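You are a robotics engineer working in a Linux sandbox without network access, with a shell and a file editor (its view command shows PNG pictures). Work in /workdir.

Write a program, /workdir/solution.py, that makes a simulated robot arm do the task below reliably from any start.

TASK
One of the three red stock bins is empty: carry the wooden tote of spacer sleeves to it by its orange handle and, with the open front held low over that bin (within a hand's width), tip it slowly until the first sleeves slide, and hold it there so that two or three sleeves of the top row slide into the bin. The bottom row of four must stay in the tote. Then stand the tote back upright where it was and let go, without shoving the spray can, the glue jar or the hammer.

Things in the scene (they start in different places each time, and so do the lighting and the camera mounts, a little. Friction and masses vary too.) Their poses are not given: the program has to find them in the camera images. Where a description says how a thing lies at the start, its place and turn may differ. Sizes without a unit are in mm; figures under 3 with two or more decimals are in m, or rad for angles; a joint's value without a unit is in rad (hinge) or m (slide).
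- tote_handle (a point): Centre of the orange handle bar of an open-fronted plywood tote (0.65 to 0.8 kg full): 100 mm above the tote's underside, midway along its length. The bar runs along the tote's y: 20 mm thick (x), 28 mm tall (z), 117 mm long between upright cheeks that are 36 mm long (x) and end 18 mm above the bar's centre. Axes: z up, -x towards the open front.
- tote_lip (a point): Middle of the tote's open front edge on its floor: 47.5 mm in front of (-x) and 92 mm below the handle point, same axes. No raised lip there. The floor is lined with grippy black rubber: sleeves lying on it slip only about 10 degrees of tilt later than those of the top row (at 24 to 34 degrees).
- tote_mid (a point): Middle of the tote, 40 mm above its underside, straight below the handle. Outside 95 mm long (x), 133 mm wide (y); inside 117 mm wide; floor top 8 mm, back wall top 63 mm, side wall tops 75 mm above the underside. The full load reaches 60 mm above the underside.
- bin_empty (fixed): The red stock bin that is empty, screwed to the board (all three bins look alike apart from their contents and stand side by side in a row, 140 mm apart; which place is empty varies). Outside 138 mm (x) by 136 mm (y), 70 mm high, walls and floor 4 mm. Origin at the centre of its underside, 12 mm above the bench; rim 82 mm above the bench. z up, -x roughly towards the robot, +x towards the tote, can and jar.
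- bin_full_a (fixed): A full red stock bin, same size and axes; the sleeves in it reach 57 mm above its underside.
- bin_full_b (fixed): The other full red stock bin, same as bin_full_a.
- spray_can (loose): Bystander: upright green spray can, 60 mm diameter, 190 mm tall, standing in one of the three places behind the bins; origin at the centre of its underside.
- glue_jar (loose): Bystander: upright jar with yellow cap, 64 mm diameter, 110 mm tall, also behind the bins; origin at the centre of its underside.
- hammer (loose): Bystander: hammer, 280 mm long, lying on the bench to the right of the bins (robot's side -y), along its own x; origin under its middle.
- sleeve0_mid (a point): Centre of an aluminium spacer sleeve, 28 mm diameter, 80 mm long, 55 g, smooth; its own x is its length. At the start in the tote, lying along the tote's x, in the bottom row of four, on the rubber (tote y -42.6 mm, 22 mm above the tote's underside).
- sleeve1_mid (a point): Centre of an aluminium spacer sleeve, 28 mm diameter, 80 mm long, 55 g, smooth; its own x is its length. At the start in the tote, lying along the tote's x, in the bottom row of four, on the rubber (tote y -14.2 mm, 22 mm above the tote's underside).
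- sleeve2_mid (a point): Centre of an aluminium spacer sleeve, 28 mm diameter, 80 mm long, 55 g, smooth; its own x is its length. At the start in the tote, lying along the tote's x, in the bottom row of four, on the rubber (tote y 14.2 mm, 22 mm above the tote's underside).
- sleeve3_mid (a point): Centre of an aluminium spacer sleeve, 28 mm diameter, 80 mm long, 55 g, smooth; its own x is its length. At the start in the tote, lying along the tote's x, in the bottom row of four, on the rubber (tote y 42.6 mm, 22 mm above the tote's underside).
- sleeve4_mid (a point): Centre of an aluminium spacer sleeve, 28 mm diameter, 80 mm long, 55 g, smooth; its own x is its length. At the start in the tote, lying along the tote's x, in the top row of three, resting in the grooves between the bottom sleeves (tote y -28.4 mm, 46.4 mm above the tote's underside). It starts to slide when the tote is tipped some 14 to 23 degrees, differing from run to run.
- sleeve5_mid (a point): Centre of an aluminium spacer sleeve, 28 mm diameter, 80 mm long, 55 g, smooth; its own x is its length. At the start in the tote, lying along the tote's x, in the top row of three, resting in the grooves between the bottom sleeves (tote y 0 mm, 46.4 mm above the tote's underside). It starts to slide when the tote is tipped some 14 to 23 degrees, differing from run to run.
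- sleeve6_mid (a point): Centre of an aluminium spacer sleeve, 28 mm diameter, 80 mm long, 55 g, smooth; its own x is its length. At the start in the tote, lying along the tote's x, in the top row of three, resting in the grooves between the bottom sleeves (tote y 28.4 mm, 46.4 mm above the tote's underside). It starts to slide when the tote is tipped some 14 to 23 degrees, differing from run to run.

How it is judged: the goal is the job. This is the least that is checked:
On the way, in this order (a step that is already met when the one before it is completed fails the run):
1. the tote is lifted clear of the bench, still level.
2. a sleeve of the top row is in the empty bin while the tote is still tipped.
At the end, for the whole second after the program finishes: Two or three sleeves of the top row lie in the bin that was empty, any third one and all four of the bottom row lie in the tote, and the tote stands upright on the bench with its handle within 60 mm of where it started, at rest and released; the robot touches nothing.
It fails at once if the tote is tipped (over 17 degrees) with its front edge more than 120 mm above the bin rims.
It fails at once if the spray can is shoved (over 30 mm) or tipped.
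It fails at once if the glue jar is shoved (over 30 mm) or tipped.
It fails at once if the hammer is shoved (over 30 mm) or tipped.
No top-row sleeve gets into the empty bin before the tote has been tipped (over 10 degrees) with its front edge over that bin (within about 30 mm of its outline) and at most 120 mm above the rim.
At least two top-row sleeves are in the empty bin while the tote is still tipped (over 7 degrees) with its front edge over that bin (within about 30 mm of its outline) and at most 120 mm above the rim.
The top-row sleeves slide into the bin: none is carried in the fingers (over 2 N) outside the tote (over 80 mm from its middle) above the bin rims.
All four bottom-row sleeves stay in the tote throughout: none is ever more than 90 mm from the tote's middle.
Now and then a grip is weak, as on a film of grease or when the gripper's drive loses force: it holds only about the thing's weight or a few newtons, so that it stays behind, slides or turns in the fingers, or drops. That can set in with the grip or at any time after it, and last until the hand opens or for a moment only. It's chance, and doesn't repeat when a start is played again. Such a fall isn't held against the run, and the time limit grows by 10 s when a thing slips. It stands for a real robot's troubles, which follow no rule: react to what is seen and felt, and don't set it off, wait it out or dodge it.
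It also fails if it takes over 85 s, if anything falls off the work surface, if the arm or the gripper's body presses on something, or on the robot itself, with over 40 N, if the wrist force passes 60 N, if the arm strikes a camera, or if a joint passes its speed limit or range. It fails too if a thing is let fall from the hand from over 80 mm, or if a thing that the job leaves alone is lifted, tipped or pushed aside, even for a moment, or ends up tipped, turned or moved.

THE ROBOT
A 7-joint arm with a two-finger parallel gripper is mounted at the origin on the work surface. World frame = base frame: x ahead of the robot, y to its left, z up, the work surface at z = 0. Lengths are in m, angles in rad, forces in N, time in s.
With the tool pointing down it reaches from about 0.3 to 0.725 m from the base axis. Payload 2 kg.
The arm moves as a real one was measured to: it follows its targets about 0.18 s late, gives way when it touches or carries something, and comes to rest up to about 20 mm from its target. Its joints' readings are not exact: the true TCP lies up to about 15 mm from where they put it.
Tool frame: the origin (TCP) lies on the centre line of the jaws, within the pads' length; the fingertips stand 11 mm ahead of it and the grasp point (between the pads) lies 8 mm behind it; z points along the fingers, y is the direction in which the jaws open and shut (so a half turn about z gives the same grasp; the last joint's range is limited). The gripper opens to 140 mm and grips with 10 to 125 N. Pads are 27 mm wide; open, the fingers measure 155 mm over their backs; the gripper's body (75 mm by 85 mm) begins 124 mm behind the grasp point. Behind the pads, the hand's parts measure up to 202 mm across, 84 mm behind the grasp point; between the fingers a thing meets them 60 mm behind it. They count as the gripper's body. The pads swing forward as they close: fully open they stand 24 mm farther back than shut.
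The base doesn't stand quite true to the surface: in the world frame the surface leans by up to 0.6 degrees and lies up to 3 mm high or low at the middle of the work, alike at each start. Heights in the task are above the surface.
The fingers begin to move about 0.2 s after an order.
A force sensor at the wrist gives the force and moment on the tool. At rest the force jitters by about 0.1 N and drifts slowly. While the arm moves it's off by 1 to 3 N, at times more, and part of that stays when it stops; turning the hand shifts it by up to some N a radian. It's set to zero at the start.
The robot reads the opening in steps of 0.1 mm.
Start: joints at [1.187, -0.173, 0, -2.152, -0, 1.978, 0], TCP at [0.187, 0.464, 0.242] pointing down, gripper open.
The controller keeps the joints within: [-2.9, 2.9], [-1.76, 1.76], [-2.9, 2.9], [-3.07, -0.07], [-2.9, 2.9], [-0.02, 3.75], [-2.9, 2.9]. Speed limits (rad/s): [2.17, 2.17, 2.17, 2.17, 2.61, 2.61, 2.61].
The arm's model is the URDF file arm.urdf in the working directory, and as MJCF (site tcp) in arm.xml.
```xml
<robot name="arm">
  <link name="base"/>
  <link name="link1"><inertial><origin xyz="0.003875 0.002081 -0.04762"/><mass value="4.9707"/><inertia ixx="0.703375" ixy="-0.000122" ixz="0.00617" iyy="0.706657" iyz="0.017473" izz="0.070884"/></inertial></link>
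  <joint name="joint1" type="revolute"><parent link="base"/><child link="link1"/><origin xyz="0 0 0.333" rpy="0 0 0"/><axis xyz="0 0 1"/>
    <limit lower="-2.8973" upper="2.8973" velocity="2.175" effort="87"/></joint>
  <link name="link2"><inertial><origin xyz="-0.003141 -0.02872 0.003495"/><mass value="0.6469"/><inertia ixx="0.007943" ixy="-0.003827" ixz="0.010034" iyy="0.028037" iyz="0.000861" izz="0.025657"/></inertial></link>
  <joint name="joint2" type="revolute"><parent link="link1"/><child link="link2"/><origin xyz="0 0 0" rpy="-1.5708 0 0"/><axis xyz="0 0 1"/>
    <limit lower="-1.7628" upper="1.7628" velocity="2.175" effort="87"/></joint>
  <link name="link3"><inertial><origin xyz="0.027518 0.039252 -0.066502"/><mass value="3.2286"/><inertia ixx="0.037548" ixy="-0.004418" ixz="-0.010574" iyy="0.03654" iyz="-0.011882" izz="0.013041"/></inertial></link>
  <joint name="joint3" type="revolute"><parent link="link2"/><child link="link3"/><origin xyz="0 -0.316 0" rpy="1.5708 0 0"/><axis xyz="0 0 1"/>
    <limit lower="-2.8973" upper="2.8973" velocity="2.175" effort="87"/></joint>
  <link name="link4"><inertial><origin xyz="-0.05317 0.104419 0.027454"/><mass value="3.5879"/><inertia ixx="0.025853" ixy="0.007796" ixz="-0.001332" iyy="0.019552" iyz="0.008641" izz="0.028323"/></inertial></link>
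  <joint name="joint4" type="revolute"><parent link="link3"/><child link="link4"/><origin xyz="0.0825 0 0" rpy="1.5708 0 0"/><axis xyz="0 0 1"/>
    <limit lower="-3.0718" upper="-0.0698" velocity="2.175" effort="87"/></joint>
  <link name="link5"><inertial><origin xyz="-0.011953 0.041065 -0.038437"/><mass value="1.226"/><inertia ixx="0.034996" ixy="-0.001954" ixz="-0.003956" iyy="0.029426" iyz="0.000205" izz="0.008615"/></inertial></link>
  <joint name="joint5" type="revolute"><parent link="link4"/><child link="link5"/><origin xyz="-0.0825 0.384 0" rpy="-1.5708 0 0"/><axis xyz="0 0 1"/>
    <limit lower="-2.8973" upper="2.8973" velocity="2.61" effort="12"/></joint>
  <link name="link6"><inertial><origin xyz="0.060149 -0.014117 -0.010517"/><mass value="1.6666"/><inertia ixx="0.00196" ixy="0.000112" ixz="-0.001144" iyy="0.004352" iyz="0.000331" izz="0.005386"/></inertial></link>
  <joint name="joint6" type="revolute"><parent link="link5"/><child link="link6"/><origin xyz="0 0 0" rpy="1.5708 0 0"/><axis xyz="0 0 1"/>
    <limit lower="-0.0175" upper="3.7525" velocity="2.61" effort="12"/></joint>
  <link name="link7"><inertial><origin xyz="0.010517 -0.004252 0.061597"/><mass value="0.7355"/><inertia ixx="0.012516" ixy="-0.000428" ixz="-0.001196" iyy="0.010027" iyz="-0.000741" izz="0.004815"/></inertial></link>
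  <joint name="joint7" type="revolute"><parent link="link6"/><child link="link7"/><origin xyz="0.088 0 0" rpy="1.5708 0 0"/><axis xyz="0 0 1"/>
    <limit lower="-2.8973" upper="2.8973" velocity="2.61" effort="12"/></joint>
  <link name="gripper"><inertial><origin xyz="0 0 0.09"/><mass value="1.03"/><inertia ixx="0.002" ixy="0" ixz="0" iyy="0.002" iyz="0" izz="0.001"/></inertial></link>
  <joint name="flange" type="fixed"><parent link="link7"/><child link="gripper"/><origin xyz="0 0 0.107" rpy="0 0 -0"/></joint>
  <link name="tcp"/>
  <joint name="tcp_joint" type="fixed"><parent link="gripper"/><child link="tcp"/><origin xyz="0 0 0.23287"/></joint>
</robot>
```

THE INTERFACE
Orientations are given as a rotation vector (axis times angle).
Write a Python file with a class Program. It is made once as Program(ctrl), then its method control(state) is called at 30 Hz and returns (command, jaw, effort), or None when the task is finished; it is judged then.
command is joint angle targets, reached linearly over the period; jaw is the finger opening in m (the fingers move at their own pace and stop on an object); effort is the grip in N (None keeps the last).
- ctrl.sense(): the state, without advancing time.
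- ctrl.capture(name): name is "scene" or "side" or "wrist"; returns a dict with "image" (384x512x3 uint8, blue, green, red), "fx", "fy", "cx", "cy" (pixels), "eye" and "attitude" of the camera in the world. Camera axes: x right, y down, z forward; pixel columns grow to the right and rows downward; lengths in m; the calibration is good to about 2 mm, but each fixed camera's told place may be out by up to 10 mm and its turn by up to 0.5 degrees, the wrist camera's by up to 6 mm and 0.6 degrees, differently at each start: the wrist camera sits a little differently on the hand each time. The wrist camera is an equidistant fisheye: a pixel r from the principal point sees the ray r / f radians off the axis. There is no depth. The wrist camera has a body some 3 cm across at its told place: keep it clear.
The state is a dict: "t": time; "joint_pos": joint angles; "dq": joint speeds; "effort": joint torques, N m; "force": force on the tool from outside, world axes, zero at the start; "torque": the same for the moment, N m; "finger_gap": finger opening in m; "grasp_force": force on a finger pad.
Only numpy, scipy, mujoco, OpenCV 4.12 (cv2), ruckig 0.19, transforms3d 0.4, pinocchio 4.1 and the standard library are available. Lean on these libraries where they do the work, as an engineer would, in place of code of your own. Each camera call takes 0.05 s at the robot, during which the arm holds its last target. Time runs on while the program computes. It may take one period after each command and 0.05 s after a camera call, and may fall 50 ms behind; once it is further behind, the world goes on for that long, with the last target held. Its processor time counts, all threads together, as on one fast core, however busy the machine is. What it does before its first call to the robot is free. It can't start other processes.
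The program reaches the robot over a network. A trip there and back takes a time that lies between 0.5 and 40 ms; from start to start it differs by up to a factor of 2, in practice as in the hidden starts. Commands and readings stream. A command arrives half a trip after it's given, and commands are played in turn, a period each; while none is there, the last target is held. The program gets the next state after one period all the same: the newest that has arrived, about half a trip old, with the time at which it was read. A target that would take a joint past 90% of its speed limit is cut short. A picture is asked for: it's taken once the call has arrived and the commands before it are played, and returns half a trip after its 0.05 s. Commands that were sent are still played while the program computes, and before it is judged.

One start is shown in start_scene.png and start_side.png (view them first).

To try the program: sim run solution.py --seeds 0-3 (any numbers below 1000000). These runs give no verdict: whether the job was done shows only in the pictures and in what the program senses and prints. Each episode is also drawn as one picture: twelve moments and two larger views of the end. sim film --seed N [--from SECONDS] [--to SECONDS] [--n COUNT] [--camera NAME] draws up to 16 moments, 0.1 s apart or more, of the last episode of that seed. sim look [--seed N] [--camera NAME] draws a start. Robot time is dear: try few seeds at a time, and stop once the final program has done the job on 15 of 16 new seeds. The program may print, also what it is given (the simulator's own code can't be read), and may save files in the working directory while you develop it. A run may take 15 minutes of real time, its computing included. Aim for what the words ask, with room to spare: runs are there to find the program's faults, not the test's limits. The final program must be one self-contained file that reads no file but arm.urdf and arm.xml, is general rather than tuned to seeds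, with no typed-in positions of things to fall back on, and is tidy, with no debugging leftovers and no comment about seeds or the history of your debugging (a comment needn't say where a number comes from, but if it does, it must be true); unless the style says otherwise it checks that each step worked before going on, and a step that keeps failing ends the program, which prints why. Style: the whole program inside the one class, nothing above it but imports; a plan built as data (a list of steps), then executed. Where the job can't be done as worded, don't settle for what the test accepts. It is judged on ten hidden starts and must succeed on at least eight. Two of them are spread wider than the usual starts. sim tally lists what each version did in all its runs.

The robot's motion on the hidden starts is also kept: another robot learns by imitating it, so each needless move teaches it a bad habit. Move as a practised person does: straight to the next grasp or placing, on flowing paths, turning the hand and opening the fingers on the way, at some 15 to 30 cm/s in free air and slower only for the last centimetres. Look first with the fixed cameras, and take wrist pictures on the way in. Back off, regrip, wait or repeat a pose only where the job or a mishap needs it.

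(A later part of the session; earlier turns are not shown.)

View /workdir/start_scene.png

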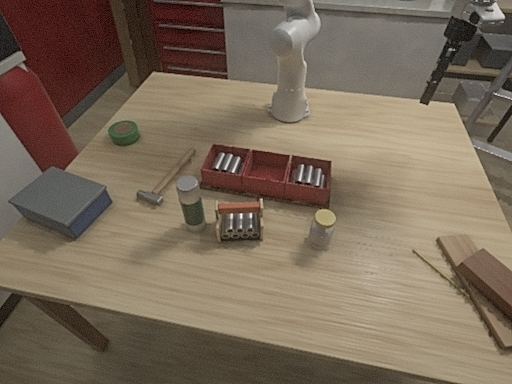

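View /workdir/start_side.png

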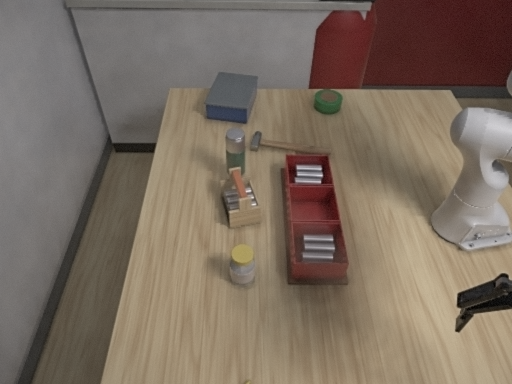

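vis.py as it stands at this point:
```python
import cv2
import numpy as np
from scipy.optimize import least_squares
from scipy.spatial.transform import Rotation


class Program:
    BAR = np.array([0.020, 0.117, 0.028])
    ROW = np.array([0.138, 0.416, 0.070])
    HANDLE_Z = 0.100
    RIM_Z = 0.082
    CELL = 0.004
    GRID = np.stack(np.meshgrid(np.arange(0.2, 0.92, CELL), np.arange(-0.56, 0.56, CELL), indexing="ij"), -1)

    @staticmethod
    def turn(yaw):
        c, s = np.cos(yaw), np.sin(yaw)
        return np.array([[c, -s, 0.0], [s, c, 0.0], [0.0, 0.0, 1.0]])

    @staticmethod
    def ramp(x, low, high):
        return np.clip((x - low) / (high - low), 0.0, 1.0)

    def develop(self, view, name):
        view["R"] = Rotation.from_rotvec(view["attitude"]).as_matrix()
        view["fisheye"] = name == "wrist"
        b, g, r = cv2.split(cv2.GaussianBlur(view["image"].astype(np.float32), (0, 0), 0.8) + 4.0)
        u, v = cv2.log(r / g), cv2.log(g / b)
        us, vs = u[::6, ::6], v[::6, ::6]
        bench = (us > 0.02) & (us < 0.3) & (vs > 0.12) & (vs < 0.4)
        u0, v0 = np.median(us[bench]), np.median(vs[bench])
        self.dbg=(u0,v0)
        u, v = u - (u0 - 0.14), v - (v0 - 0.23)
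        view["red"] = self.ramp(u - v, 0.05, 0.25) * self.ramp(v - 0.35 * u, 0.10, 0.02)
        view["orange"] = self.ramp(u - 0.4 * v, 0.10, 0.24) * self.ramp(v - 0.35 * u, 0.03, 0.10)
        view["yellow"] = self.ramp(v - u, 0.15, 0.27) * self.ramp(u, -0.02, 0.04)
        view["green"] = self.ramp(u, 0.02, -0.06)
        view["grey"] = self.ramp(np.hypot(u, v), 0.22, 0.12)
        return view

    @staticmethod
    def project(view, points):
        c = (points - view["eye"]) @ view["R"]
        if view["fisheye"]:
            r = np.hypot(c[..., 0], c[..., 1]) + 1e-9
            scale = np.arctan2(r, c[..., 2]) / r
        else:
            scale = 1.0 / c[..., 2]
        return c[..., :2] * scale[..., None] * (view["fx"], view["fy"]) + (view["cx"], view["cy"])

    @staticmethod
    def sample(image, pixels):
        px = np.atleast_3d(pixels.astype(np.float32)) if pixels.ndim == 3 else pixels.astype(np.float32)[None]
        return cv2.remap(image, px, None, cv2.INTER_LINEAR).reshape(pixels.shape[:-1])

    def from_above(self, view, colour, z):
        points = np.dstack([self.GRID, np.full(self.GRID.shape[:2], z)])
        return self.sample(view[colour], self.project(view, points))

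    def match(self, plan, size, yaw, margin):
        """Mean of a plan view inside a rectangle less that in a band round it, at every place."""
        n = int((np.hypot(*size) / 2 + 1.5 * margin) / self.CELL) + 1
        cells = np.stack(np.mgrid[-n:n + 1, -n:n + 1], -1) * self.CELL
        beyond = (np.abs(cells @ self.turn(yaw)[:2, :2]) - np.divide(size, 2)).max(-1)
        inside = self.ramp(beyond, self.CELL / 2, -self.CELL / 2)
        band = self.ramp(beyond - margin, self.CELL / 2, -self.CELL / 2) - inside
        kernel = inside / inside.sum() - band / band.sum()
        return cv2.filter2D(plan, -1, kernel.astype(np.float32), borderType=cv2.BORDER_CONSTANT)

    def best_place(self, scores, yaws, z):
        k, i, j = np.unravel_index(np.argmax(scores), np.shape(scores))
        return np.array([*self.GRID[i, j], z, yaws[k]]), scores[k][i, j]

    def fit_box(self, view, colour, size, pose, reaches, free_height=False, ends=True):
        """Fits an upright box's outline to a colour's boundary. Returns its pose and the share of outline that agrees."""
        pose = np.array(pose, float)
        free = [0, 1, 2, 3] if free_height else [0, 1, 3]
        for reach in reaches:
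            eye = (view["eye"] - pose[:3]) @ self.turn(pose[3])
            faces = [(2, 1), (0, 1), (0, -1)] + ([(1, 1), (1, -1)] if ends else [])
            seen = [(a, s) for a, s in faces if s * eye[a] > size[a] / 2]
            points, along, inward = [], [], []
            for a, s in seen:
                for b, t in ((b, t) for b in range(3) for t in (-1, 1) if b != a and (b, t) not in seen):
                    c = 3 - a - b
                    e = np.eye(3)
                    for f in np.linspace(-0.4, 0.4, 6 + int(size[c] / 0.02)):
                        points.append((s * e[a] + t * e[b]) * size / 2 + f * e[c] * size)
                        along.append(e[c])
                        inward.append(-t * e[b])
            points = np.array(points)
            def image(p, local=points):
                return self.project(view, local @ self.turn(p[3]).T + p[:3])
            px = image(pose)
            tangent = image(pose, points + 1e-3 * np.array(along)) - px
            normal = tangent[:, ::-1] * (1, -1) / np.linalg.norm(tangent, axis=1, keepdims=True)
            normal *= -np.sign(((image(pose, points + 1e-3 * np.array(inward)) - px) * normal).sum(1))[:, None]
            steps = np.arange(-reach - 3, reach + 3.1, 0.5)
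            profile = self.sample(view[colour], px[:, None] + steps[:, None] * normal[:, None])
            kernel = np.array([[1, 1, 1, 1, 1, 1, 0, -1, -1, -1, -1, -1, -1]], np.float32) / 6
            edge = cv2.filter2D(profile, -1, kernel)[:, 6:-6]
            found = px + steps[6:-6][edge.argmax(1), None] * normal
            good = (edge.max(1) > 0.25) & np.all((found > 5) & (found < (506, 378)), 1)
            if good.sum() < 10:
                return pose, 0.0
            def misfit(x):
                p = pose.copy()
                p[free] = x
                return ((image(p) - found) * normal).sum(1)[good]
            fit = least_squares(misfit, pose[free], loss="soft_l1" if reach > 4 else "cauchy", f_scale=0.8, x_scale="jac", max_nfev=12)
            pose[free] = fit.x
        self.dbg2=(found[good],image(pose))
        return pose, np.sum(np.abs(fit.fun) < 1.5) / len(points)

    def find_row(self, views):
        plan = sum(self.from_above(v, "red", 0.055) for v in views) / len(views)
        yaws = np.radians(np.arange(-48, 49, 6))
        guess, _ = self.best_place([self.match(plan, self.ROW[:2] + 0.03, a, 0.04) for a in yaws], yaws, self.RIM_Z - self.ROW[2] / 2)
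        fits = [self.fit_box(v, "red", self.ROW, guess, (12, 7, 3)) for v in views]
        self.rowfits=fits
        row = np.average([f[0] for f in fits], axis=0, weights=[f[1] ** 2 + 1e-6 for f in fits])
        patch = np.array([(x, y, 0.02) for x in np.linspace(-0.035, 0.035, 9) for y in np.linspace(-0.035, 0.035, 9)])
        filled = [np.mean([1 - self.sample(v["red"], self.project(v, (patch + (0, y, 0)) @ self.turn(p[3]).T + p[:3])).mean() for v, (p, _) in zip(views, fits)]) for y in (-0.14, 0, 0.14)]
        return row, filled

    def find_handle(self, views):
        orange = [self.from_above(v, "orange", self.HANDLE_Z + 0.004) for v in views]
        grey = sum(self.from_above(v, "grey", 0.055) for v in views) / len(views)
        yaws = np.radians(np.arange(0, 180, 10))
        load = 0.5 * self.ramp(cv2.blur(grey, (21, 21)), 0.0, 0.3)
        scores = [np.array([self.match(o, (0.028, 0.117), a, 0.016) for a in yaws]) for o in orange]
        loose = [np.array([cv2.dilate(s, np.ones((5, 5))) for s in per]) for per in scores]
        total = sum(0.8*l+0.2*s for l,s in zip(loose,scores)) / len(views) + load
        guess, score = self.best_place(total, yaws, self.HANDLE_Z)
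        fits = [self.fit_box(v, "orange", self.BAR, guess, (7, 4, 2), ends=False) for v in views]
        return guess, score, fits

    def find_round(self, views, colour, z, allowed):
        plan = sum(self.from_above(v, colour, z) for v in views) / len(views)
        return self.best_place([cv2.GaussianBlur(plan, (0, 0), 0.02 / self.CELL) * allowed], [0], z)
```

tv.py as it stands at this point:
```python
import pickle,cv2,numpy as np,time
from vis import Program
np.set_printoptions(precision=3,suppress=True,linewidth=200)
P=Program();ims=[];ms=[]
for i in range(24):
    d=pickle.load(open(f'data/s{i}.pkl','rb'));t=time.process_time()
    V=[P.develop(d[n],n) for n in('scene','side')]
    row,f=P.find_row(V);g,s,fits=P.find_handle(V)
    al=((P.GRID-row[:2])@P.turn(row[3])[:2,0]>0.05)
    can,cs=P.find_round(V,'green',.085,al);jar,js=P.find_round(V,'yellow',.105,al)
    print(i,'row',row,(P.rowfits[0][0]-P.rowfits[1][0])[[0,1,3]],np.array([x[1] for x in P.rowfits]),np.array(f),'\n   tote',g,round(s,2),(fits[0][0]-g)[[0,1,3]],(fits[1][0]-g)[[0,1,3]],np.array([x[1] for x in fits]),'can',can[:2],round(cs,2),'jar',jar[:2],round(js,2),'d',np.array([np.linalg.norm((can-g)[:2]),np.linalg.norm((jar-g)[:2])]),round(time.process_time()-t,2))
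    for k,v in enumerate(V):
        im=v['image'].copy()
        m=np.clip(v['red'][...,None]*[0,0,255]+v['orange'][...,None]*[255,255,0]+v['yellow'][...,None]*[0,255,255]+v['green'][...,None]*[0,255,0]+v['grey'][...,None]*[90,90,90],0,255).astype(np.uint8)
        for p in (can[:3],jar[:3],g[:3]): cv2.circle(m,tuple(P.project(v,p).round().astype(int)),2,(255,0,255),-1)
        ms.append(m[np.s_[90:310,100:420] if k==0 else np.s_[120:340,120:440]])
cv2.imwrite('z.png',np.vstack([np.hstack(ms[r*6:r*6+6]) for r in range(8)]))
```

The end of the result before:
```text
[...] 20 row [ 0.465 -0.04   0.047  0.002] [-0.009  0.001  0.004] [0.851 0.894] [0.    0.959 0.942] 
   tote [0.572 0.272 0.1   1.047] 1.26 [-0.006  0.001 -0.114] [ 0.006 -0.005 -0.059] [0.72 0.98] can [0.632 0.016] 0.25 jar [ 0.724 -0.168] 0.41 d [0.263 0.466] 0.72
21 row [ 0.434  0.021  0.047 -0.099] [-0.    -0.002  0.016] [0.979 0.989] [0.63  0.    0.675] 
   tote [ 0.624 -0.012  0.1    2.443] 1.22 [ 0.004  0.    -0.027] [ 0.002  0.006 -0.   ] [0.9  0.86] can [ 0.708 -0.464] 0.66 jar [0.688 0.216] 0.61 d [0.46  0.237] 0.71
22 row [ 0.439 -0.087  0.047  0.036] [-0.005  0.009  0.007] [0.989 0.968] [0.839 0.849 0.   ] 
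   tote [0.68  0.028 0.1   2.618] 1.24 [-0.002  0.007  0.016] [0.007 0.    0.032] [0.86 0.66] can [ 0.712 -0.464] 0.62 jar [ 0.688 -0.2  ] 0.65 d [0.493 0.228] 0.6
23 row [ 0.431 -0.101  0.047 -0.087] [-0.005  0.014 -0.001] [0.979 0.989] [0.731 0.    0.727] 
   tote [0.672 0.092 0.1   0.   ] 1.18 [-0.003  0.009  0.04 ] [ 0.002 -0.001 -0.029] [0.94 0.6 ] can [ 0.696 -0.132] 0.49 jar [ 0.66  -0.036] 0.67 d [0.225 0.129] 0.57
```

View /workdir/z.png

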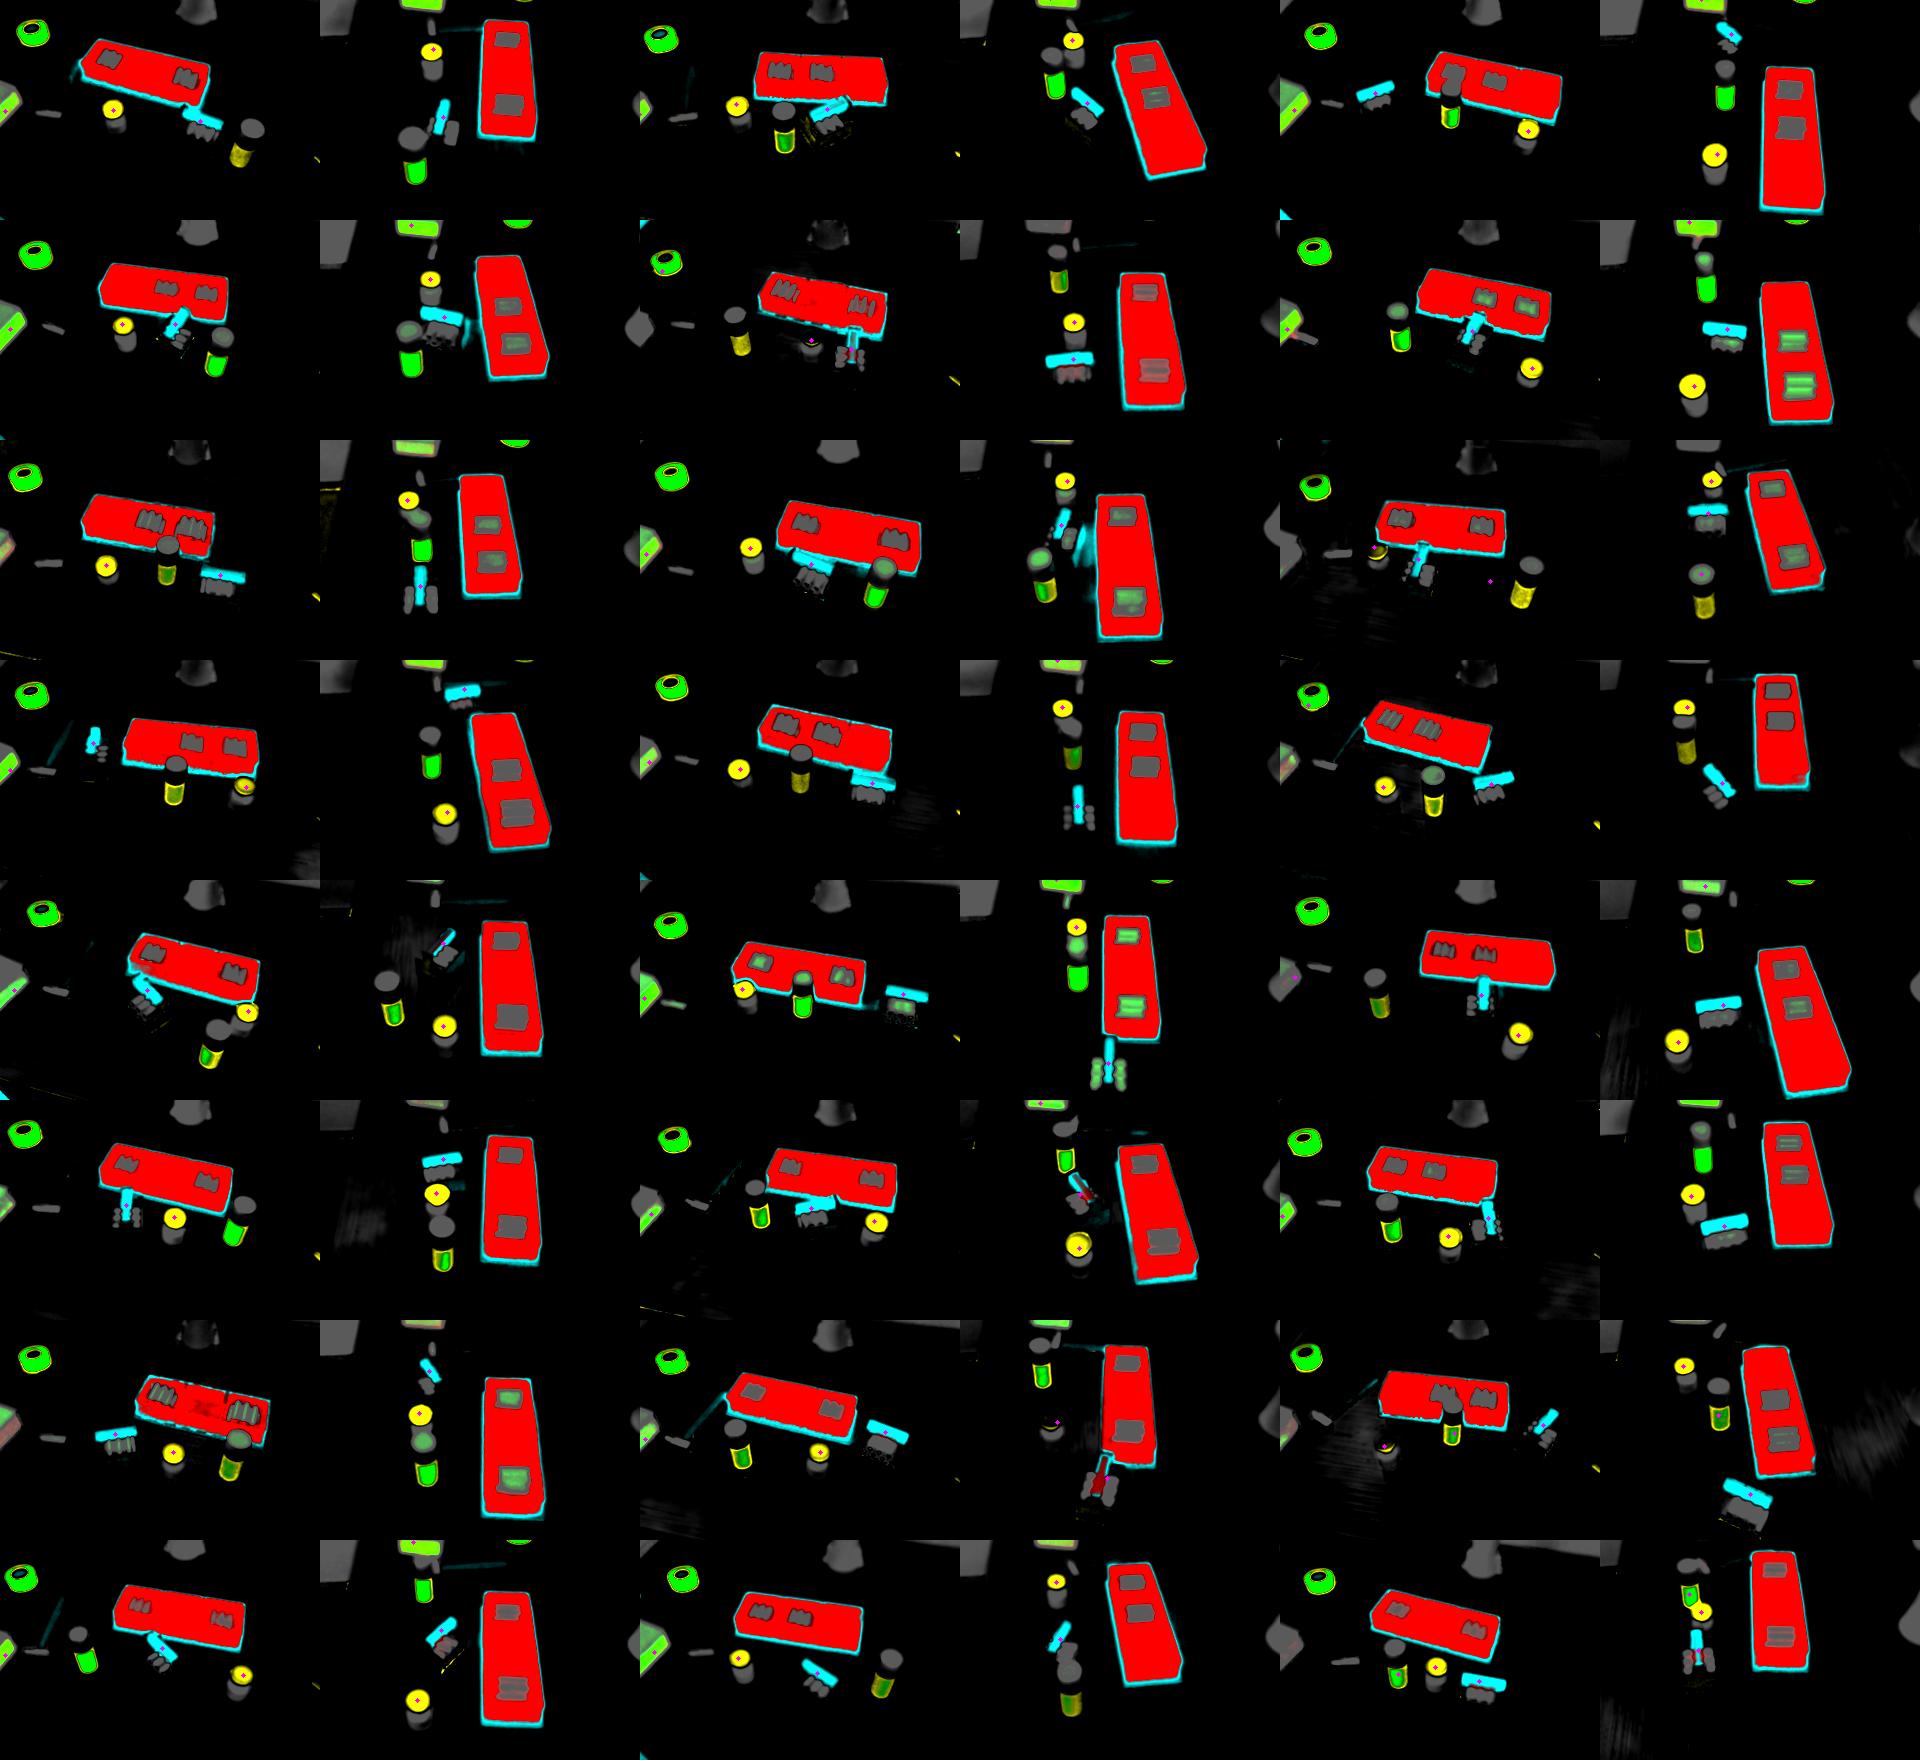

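```bash
cd /workdir; python - <<'E'
s=open('vis.py').read()
s=s.replace('''self.ramp(v - u, 0.15, 0.27) * self.ramp(u, -0.02, 0.04)''','''self.ramp(v - u, 0.15, 0.27) * self.ramp(u, 0.03, 0.08)''')
s=s.replace('''self.ramp(u, 0.02, -0.06)''','''self.ramp(u, 0.11, 0.04) * self.ramp(v - u, 0.05, 0.14) * self.ramp(v, 0.0, 0.08)''')
s=s.replace('''        return view

''','''        view["light"] = g / np.median(g[::6, ::6][bench])
        view["v"]=v
        return view

''',1)
s=s.replace('''        patch = np''','''        patch = np''')
s+='''
    def find_round2(self, views, bands, allowed):
        score = 1.0
        for colour, z in bands:
            plan = sum(self.from_above(v, colour, z) for v in views) / len(views)
            score = score * cv2.GaussianBlur(plan, (0, 0), 0.016 / self.CELL)
        return self.best_place([score * allowed], [0], 0.0)
'''
open('vis.py','w').write(s)
E
cat > tv.py <<'E'
import pickle,cv2,numpy as np,time
from vis import Program
np.set_printoptions(precision=3,suppress=True,linewidth=200)
P=Program();ims=[];ms=[]
for i in range(24):
    d=pickle.load(open(f'data/s{i}.pkl','rb'));t=time.process_time()
    V=[P.develop(d[n],n) for n in('scene','side')]
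    row,f=P.find_row(V)
    for v,(p,_) in zip(V,P.rowfits): v['eye']=v['eye']+(row-p)[:3]
    g,s,fits=P.find_handle(V)
    g=np.average([f[0] for f in fits], axis=0, weights=[f[1] ** 2 + 1e-6 for f in fits])
    al=((P.GRID-row[:2])@P.turn(row[3])[:2,0]>0.05)
    can,cs=P.find_round2(V,[('green',.08),('grey',.18)],al);jar,js=P.find_round2(V,[('yellow',.105),('grey',.05)],al&(np.linalg.norm(P.GRID-can[:2],axis=-1)>.06))
    out=[]
    for v in V:
        e=(v['eye']-g[:3])@P.turn(g[3]);sg=np.sign(e[0]);c=abs(e[0])/np.linalg.norm(e)
        pts=np.array([(sg*.0475,y,z-.1) for y in np.linspace(-.04,.04,17) for z in np.linspace(.014,.05,8)])@P.turn(g[3]).T+g[:3]
        px=P.project(v,pts);L=P.sample(v['light'],px)
        if c>.2: out.append(np.array([c,L.mean(),np.percentile(L,20),np.log(L).std(),P.sample(v['v'],px).mean(),P.sample(v['grey'],px).mean()]))
    print(i,g[[0,1,3]],(fits[0][0]-fits[1][0])[[0,1,3]],'can',can[:2],round(cs,2),'jar',jar[:2],round(js,2),'d',np.array([np.linalg.norm((can-g)[:2]),np.linalg.norm((jar-g)[:2])]),*out)
    for k,v in enumerate(V):
        m=v['image'].copy()
        for p in (can[:3]+(0,0,.19),jar[:3]+(0,0,.11),g[:3]+(0,0,.014)): cv2.circle(m,tuple(P.project(v,p).round().astype(int)),1,(255,0,255),-1)
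        m=m[np.s_[110:290,130:400] if k==0 else np.s_[140:320,140:410]].copy();cv2.putText(m,str(i),(5,20),0,.6,(255,255,255));ms.append(m)
cv2.imwrite('z.png',np.vstack([np.hstack(ms[r*6:r*6+6]) for r in range(8)]))
E
python tv.py
```

View /workdir/z.png

```text
0 [0.627 0.101 2.899] [ 0.003  0.006 -0.027] can [0.692 0.224] 0.46 jar [ 0.656 -0.148] 0.57 d [0.139 0.251] [0.602 0.683 0.669 0.026 0.306 0.   ]
1 [0.616 0.057 0.649] [-0.007  0.004 -0.006] can [ 0.708 -0.048] 0.69 jar [ 0.652 -0.188] 0.63 d [0.14  0.248] [0.507 0.66  0.636 0.044 0.352 0.   ] [0.413 0.66  0.634 0.052 0.343 0.   ]
2 [ 0.62  -0.242  0.67 ] [0.008 0.001 0.068] can [ 0.636 -0.004] 0.68 jar [0.672 0.224] 0.42 d [0.239 0.469] [0.688 0.947 0.913 0.041 0.271 0.   ] [0.481 0.931 0.836 0.108 0.22  0.18 ]
3 [0.616 0.001 1.226] [-0.013  0.004 -0.14 ] can [0.7   0.132] 0.72 jar [ 0.656 -0.14 ] 0.66 d [0.156 0.146] [0.286 0.285 0.174 0.417 0.276 0.002] [0.651 0.418 0.274 0.407 0.19  0.226]
4 [0.646 0.145 1.56 ] [ 0.003  0.006 -0.166] can [ 0.664 -0.176] 0.52 jar [0.632 0.032] 0.26 d [0.321 0.114] [0.571 0.656 0.629 0.049 0.308 0.   ]
5 [0.616 0.051 1.316] [ 0.002  0.004 -0.202] can [ 0.664 -0.144] 0.74 jar [0.704 0.232] 0.38 d [0.201 0.201] [0.623 0.976 0.939 0.041 0.277 0.   ]
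6 [ 0.676  0.164 -0.038] [-0.001  0.003  0.081] can [0.672 0.012] 0.65 jar [ 0.708 -0.144] 0.46 d [0.152 0.31 ] [0.576 0.565 0.542 0.051 0.313 0.   ]
7 [0.668 0.004 2.802] [-0.004 -0.004  0.019] can [0.716 0.18 ] 0.61 jar [ 0.656 -0.172] 0.66 d [0.183 0.176] [0.54  0.569 0.377 0.35  0.23  0.121] [0.266 0.593 0.548 0.09  0.247 0.   ]
8 [ 0.67  -0.104  1.553] [-0.001  0.003 -0.078] can [0.688 0.192] 0.52 jar [ 0.652 -0.228] 0.31 d [0.297 0.125] [0.214 0.415 0.314 0.248 0.285 0.025] [0.708 0.569 0.465 0.186 0.208 0.045]
9 [ 0.57  -0.235  1.773] [-0.001 -0.009 -0.1  ] can [0.668 0.036] 0.58 jar [0.636 0.228] 0.35 d [0.288 0.468] [0.205 0.73  0.624 0.154 0.274 0.   ] [0.738 0.87  0.738 0.236 0.255 0.   ]
10 [0.648 0.189 0.003] [-0.002 -0.    -0.03 ] can [ 0.664 -0.008] 0.48 jar [ 0.688 -0.168] 0.35 d [0.198 0.36 ] [0.6   0.64  0.619 0.035 0.309 0.   ]
11 [0.619 0.122 0.531] [-0.002 -0.    -0.08 ] can [ 0.708 -0.024] 0.49 jar [ 0.716 -0.16 ] 0.39 d [0.171 0.298] [0.519 0.611 0.592 0.045 0.34  0.   ] [0.315 0.691 0.677 0.026 0.283 0.   ]
12 [ 0.642 -0.077  2.556] [0.001 0.002 0.067] can [0.776 0.132] 0.49 jar [0.644 0.212] 0.37 d [0.249 0.289] [0.398 0.497 0.3   0.409 0.237 0.073] [0.404 0.594 0.577 0.033 0.319 0.   ]
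13 [ 0.566  0.278 -0.103] [ 0.001  0.002 -0.012] can [ 0.636 -0.016] 0.73 jar [ 0.64  -0.184] 0.64 d [0.302 0.468] [0.672 0.55  0.328 0.512 0.215 0.075]
14 [0.641 0.097 1.692] [-0.005  0.    -0.   ] can [ 0.716 -0.188] 0.66 jar [0.748 0.208] 0.38 d [0.294 0.154] [0.613 0.616 0.585 0.055 0.324 0.   ]
15 [ 0.638 -0.113  1.763] [-0.002 -0.    -0.081] can [0.636 0.2  ] 0.56 jar [0.66  0.032] 0.46 d [0.313 0.147] [0.706 0.855 0.591 0.387 0.393 0.   ]
16 [ 0.617 -0.001  0.431] [-0.002  0.004 -0.137] can [ 0.656 -0.16 ] 0.66 jar [0.652 0.18 ] 0.4 d [0.164 0.184] [0.62  0.614 0.589 0.045 0.356 0.   ] [0.316 0.646 0.608 0.085 0.311 0.   ]
17 [0.632 0.115 1.757] [-0.004  0.005  0.08 ] can [ 0.684 -0.152] 0.74 jar [0.716 0.024] 0.51 d [0.272 0.124] [0.595 1.067 1.042 0.03  0.274 0.   ]
18 [ 0.664 -0.143  0.451] [-0.004  0.002  0.017] can [0.684 0.184] 0.61 jar [0.704 0.036] 0.41 d [0.327 0.183] [0.643 0.677 0.655 0.037 0.311 0.   ] [0.292 0.705 0.681 0.044 0.286 0.   ]
19 [0.573 0.221 2.819] [0.007 0.022 0.28 ] can [ 0.724 -0.18 ] 0.65 jar [0.7  0.04] 0.2 d [0.429 0.221] [0.691 0.515 0.298 0.461 0.197 0.123]
20 [0.572 0.27  0.971] [-0.003  0.006 -0.043] can [0.62  0.008] 0.61 jar [ 0.724 -0.168] 0.31 d [0.266 0.463] [0.437 0.334 0.188 0.437 0.232 0.038]
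21 [ 0.627 -0.009  2.431] [ 0.002 -0.003 -0.026] can [ 0.672 -0.232] 0.71 jar [0.692 0.22 ] 0.37 d [0.228 0.238] [0.41  0.862 0.829 0.049 0.282 0.   ] [0.44  0.465 0.298 0.376 0.247 0.005]
22 [0.681 0.032 2.662] [-0.002 -0.002 -0.073] can [0.656 0.208] 0.59 jar [ 0.692 -0.196] 0.58 d [0.178 0.228] [0.483 0.935 0.91  0.032 0.274 0.   ] [0.337 0.773 0.48  0.387 0.123 0.498]
23 [0.671 0.095 0.029] [ 0.003 -0.004  0.028] can [ 0.692 -0.144] 0.69 jar [ 0.664 -0.036] 0.39 d [0.24  0.131] [0.593 0.969 0.938 0.037 0.281 0.   ]
```

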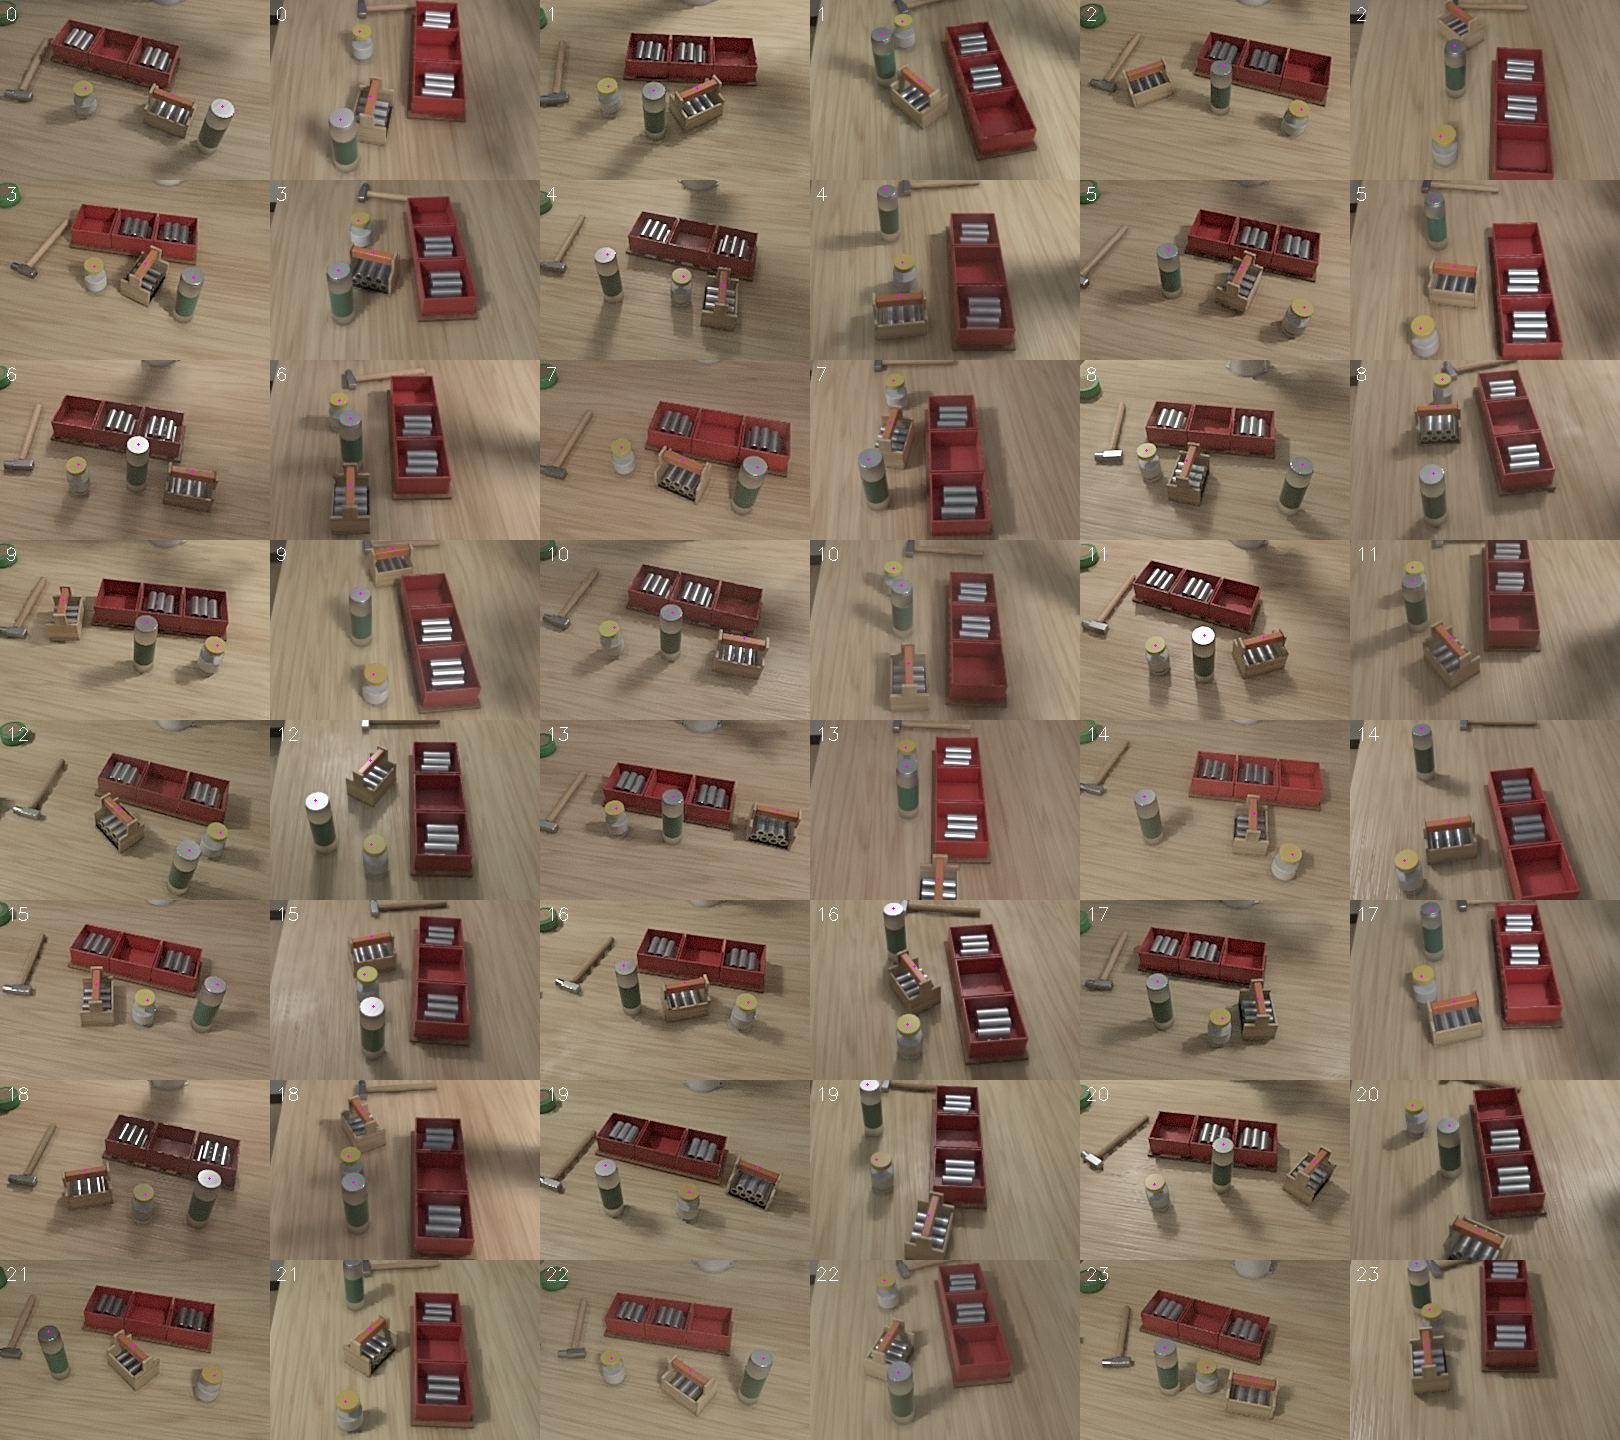

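```bash
cd /workdir; cat > probe.py <<'E'
import pickle, time, mujoco, ruckig
exec(open('vis.py').read().replace('class Program','class Vis'))
class Program(Vis):
    DT=1/30
    LIP=np.array([-0.0475,0,-0.092])
    def __init__(s,ctrl):
        s.ctrl=ctrl; s.m=mujoco.MjModel.from_xml_path('arm.xml'); s.d=mujoco.MjData(s.m)
        s.script=s.run(); s.log=[]; s.pics=[]; s.legs=[]; s.clock=0; s.jaw=0.14; s.eff=80; s.trim=np.zeros(7); s.hist=[]; s.gain=0; s.tag=''
    def fk(s,q):
        s.d.qpos[:]=q; mujoco.mj_kinematics(s.m,s.d); return s.d.site_xpos[0].copy(), s.d.site_xmat[0].reshape(3,3).copy()
    def tool(s,p):
        Rz=s.turn(p[3]); Ry=Rotation.from_rotvec([0,-p[4],0]).as_matrix()
        h=p[:3]+Rz@(s.LIP-Ry@s.LIP); R=Rz@Ry
        return h+R@[0,0,-0.011], R@np.array([[0,s.side,0],[s.side,0,0],[0,0,-1]])
    def ik(s,p,R,q,n=3):
        q=q.copy();J=np.zeros((6,7))
        for _ in range(n):
            a,A=s.fk(q); mujoco.mj_comPos(s.m,s.d); mujoco.mj_jacSite(s.m,s.d,J[:3],J[3:],0)
            e=np.r_[p-a,Rotation.from_matrix(R@A.T).as_rotvec()]
            z=np.zeros(7); z[2]=-0.03*q[2]
            q+=z+J.T@np.linalg.solve(J@J.T+1e-4*np.eye(6),e-J@z)
        return q
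    def leg(s,delta,start,v=0.27,a=0.6,w=1.0):
        delta=np.array(delta,float)
        L=max(np.linalg.norm(delta[:3]),np.abs(delta[3:]).max()*v/w,1e-5)
        i=ruckig.InputParameter(1); i.target_position=[L]; i.max_velocity=[v]; i.max_acceleration=[a]; i.max_jerk=[4*a]
        t=ruckig.Trajectory(1); ruckig.Ruckig(1).calculate(i,t)
        s.legs.append((start,t,delta/L)); s.goal=s.goal+delta; return start+t.duration
    def ref(s):
        return s.base+sum(d*t.at_time(min(max(s.clock-t0,0),t.duration))[0][0] for t0,t,d in s.legs)
    def until(s,t):
        while s.clock<t: yield
    def pic(s,n='wrist'):
        v=s.ctrl.capture(n); s.pics.append((s.tag,s.st['t'],s.ref(),dict(v),s.ctrl.sense())); return v
    def control(s,st):
        s.st=st
        try: next(s.script)
        except StopIteration:
            f='data/p%d.pkl'%time.time_ns(); pickle.dump((s.log,s.pics),open(f,'wb')); print(f); return None
        s.clock+=s.DT; r=s.ref(); s.q=s.ik(*s.tool(r),s.q); s.hist.append((st['t'],s.q))
        T=np.array([h[0] for h in s.hist[-20:]]);Q=np.array([h[1] for h in s.hist[-20:]])
        past=np.array([np.interp(st['t']-0.22,T,Q[:,k]) for k in range(7)])
        s.trim+=s.gain*s.DT*(past-st['joint_pos'])
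        s.log.append(dict(st,ref=r,q=s.q,trim=s.trim.copy(),tag=s.tag,tp=s.tool(r),mp=s.fk(st['joint_pos'])))
        return s.q+s.trim,s.jaw,s.eff
    def run(s):
        V=[s.develop(s.ctrl.capture(n),n) for n in('scene','side')]
        row,f=s.find_row(V)
        for v,(p,_) in zip(V,s.rowfits): v['eye']=v['eye']+(row-p)[:3]
        g,_,fits=s.find_handle(V); g=np.average([f[0] for f in fits], axis=0, weights=[f[1] ** 2 + 1e-6 for f in fits])
        g[3]=(g[3]+np.pi/2)%np.pi-np.pi/2
        b=row[:3]+s.turn(row[3])@[0,0.14*(np.argmin(f)-1),0]
        s.side=1; s.q=s.st['joint_pos'].copy(); p,R=s.fk(s.q)
        s.base=np.r_[p+[0,0,.011],np.arctan2(R[1,1],R[0,1]),0]; s.goal=s.base.copy()
        s.tag='reach'; s.jaw=0.05; s.gain=1.0
        t=s.leg(np.r_[g[:2],.255,g[3],0]-s.goal,0)
        yield from s.until(t-.7); s.pic()
        yield from s.until(t-.1); w=s.develop(s.pic(),'wrist'); yield
        h,q=s.fit_box(w,'orange',s.BAR,g,(25,12),ends=False); yield
        h,q=s.fit_box(w,'orange',s.BAR,h,(8,3),free_height=True,ends=False); print(g,h,q); yield
        assert q>.5
        b+=(h-g)[:3]
        t=s.leg(np.r_[h,0]-s.goal,s.clock,v=.15)
        yield from s.until(t-.6); s.pic()
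        yield from s.until(t+.4); s.pic(); s.gain=0
        s.tag='grip'; s.jaw=0
        yield from s.until(s.clock+1.2); s.pic()
        s.tag='lift'; home=s.goal.copy()
        t=s.leg([0,0,.1,0,0],s.clock,v=.2); yield from s.until(s.clock+.5); s.gain=1
        lip=b+s.turn(row[3])@[.035,0,0]
        t=s.leg(np.r_[(lip+s.turn(row[3])@[.0475,0,0])[:2],s.goal[2]+.005,row[3],0]-s.goal,t-.2)
        yield from s.until(t); s.pic(); s.tag='pour'
        t=s.leg([0,0,0,0,np.radians(11)],s.clock,v=.2,w=.2); yield from s.until(t)
        t=s.leg([0,0,0,0,np.radians(13)],s.clock,v=.2,w=.035)
        while s.clock<t+1:
            s.pic(); yield from s.until(s.clock+.2)
        s.pic('scene');s.pic('side')
        s.tag='back'
        t=s.leg([0,0,0,0,-s.goal[4]],s.clock,v=.2,w=.4)
        t=s.leg(home+[0,0,.1,0,0]-s.goal,t-.5)
        t=s.leg([0,0,-.085,0,0],t-.2,v=.2); yield from s.until(t); s.gain=0; s.tag='down'
        t=s.leg([0,0,-.022,0,0],s.clock,v=.025); yield from s.until(t+.3)
        s.jaw=.05; yield from s.until(s.clock+.8); s.tag='up'
        t=s.leg([0,0,.07,0,0],s.clock,v=.2); yield from s.until(t+.3)
E
sim run probe.py --seeds 10 | tee log; ls pics
```

```text
seed 10: ran (29.05 s, 0.09 s of it while the program computed)
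  peaks (forces smoothed over 0.04 s; joint_speed as a share of its limit): {'wrist_N': 9.95, 'joint_speed': 0.36}
  printed:
    [0.6479092  0.18931007 0.1        0.00288397] [0.66517668 0.17648338 0.10891958 0.03718621] 0.94
    data/p1799216212853073075.pkl
seed 10 drawn, picture: /workdir/pics/film_27_10.png
1 run
film_27_10.png
```

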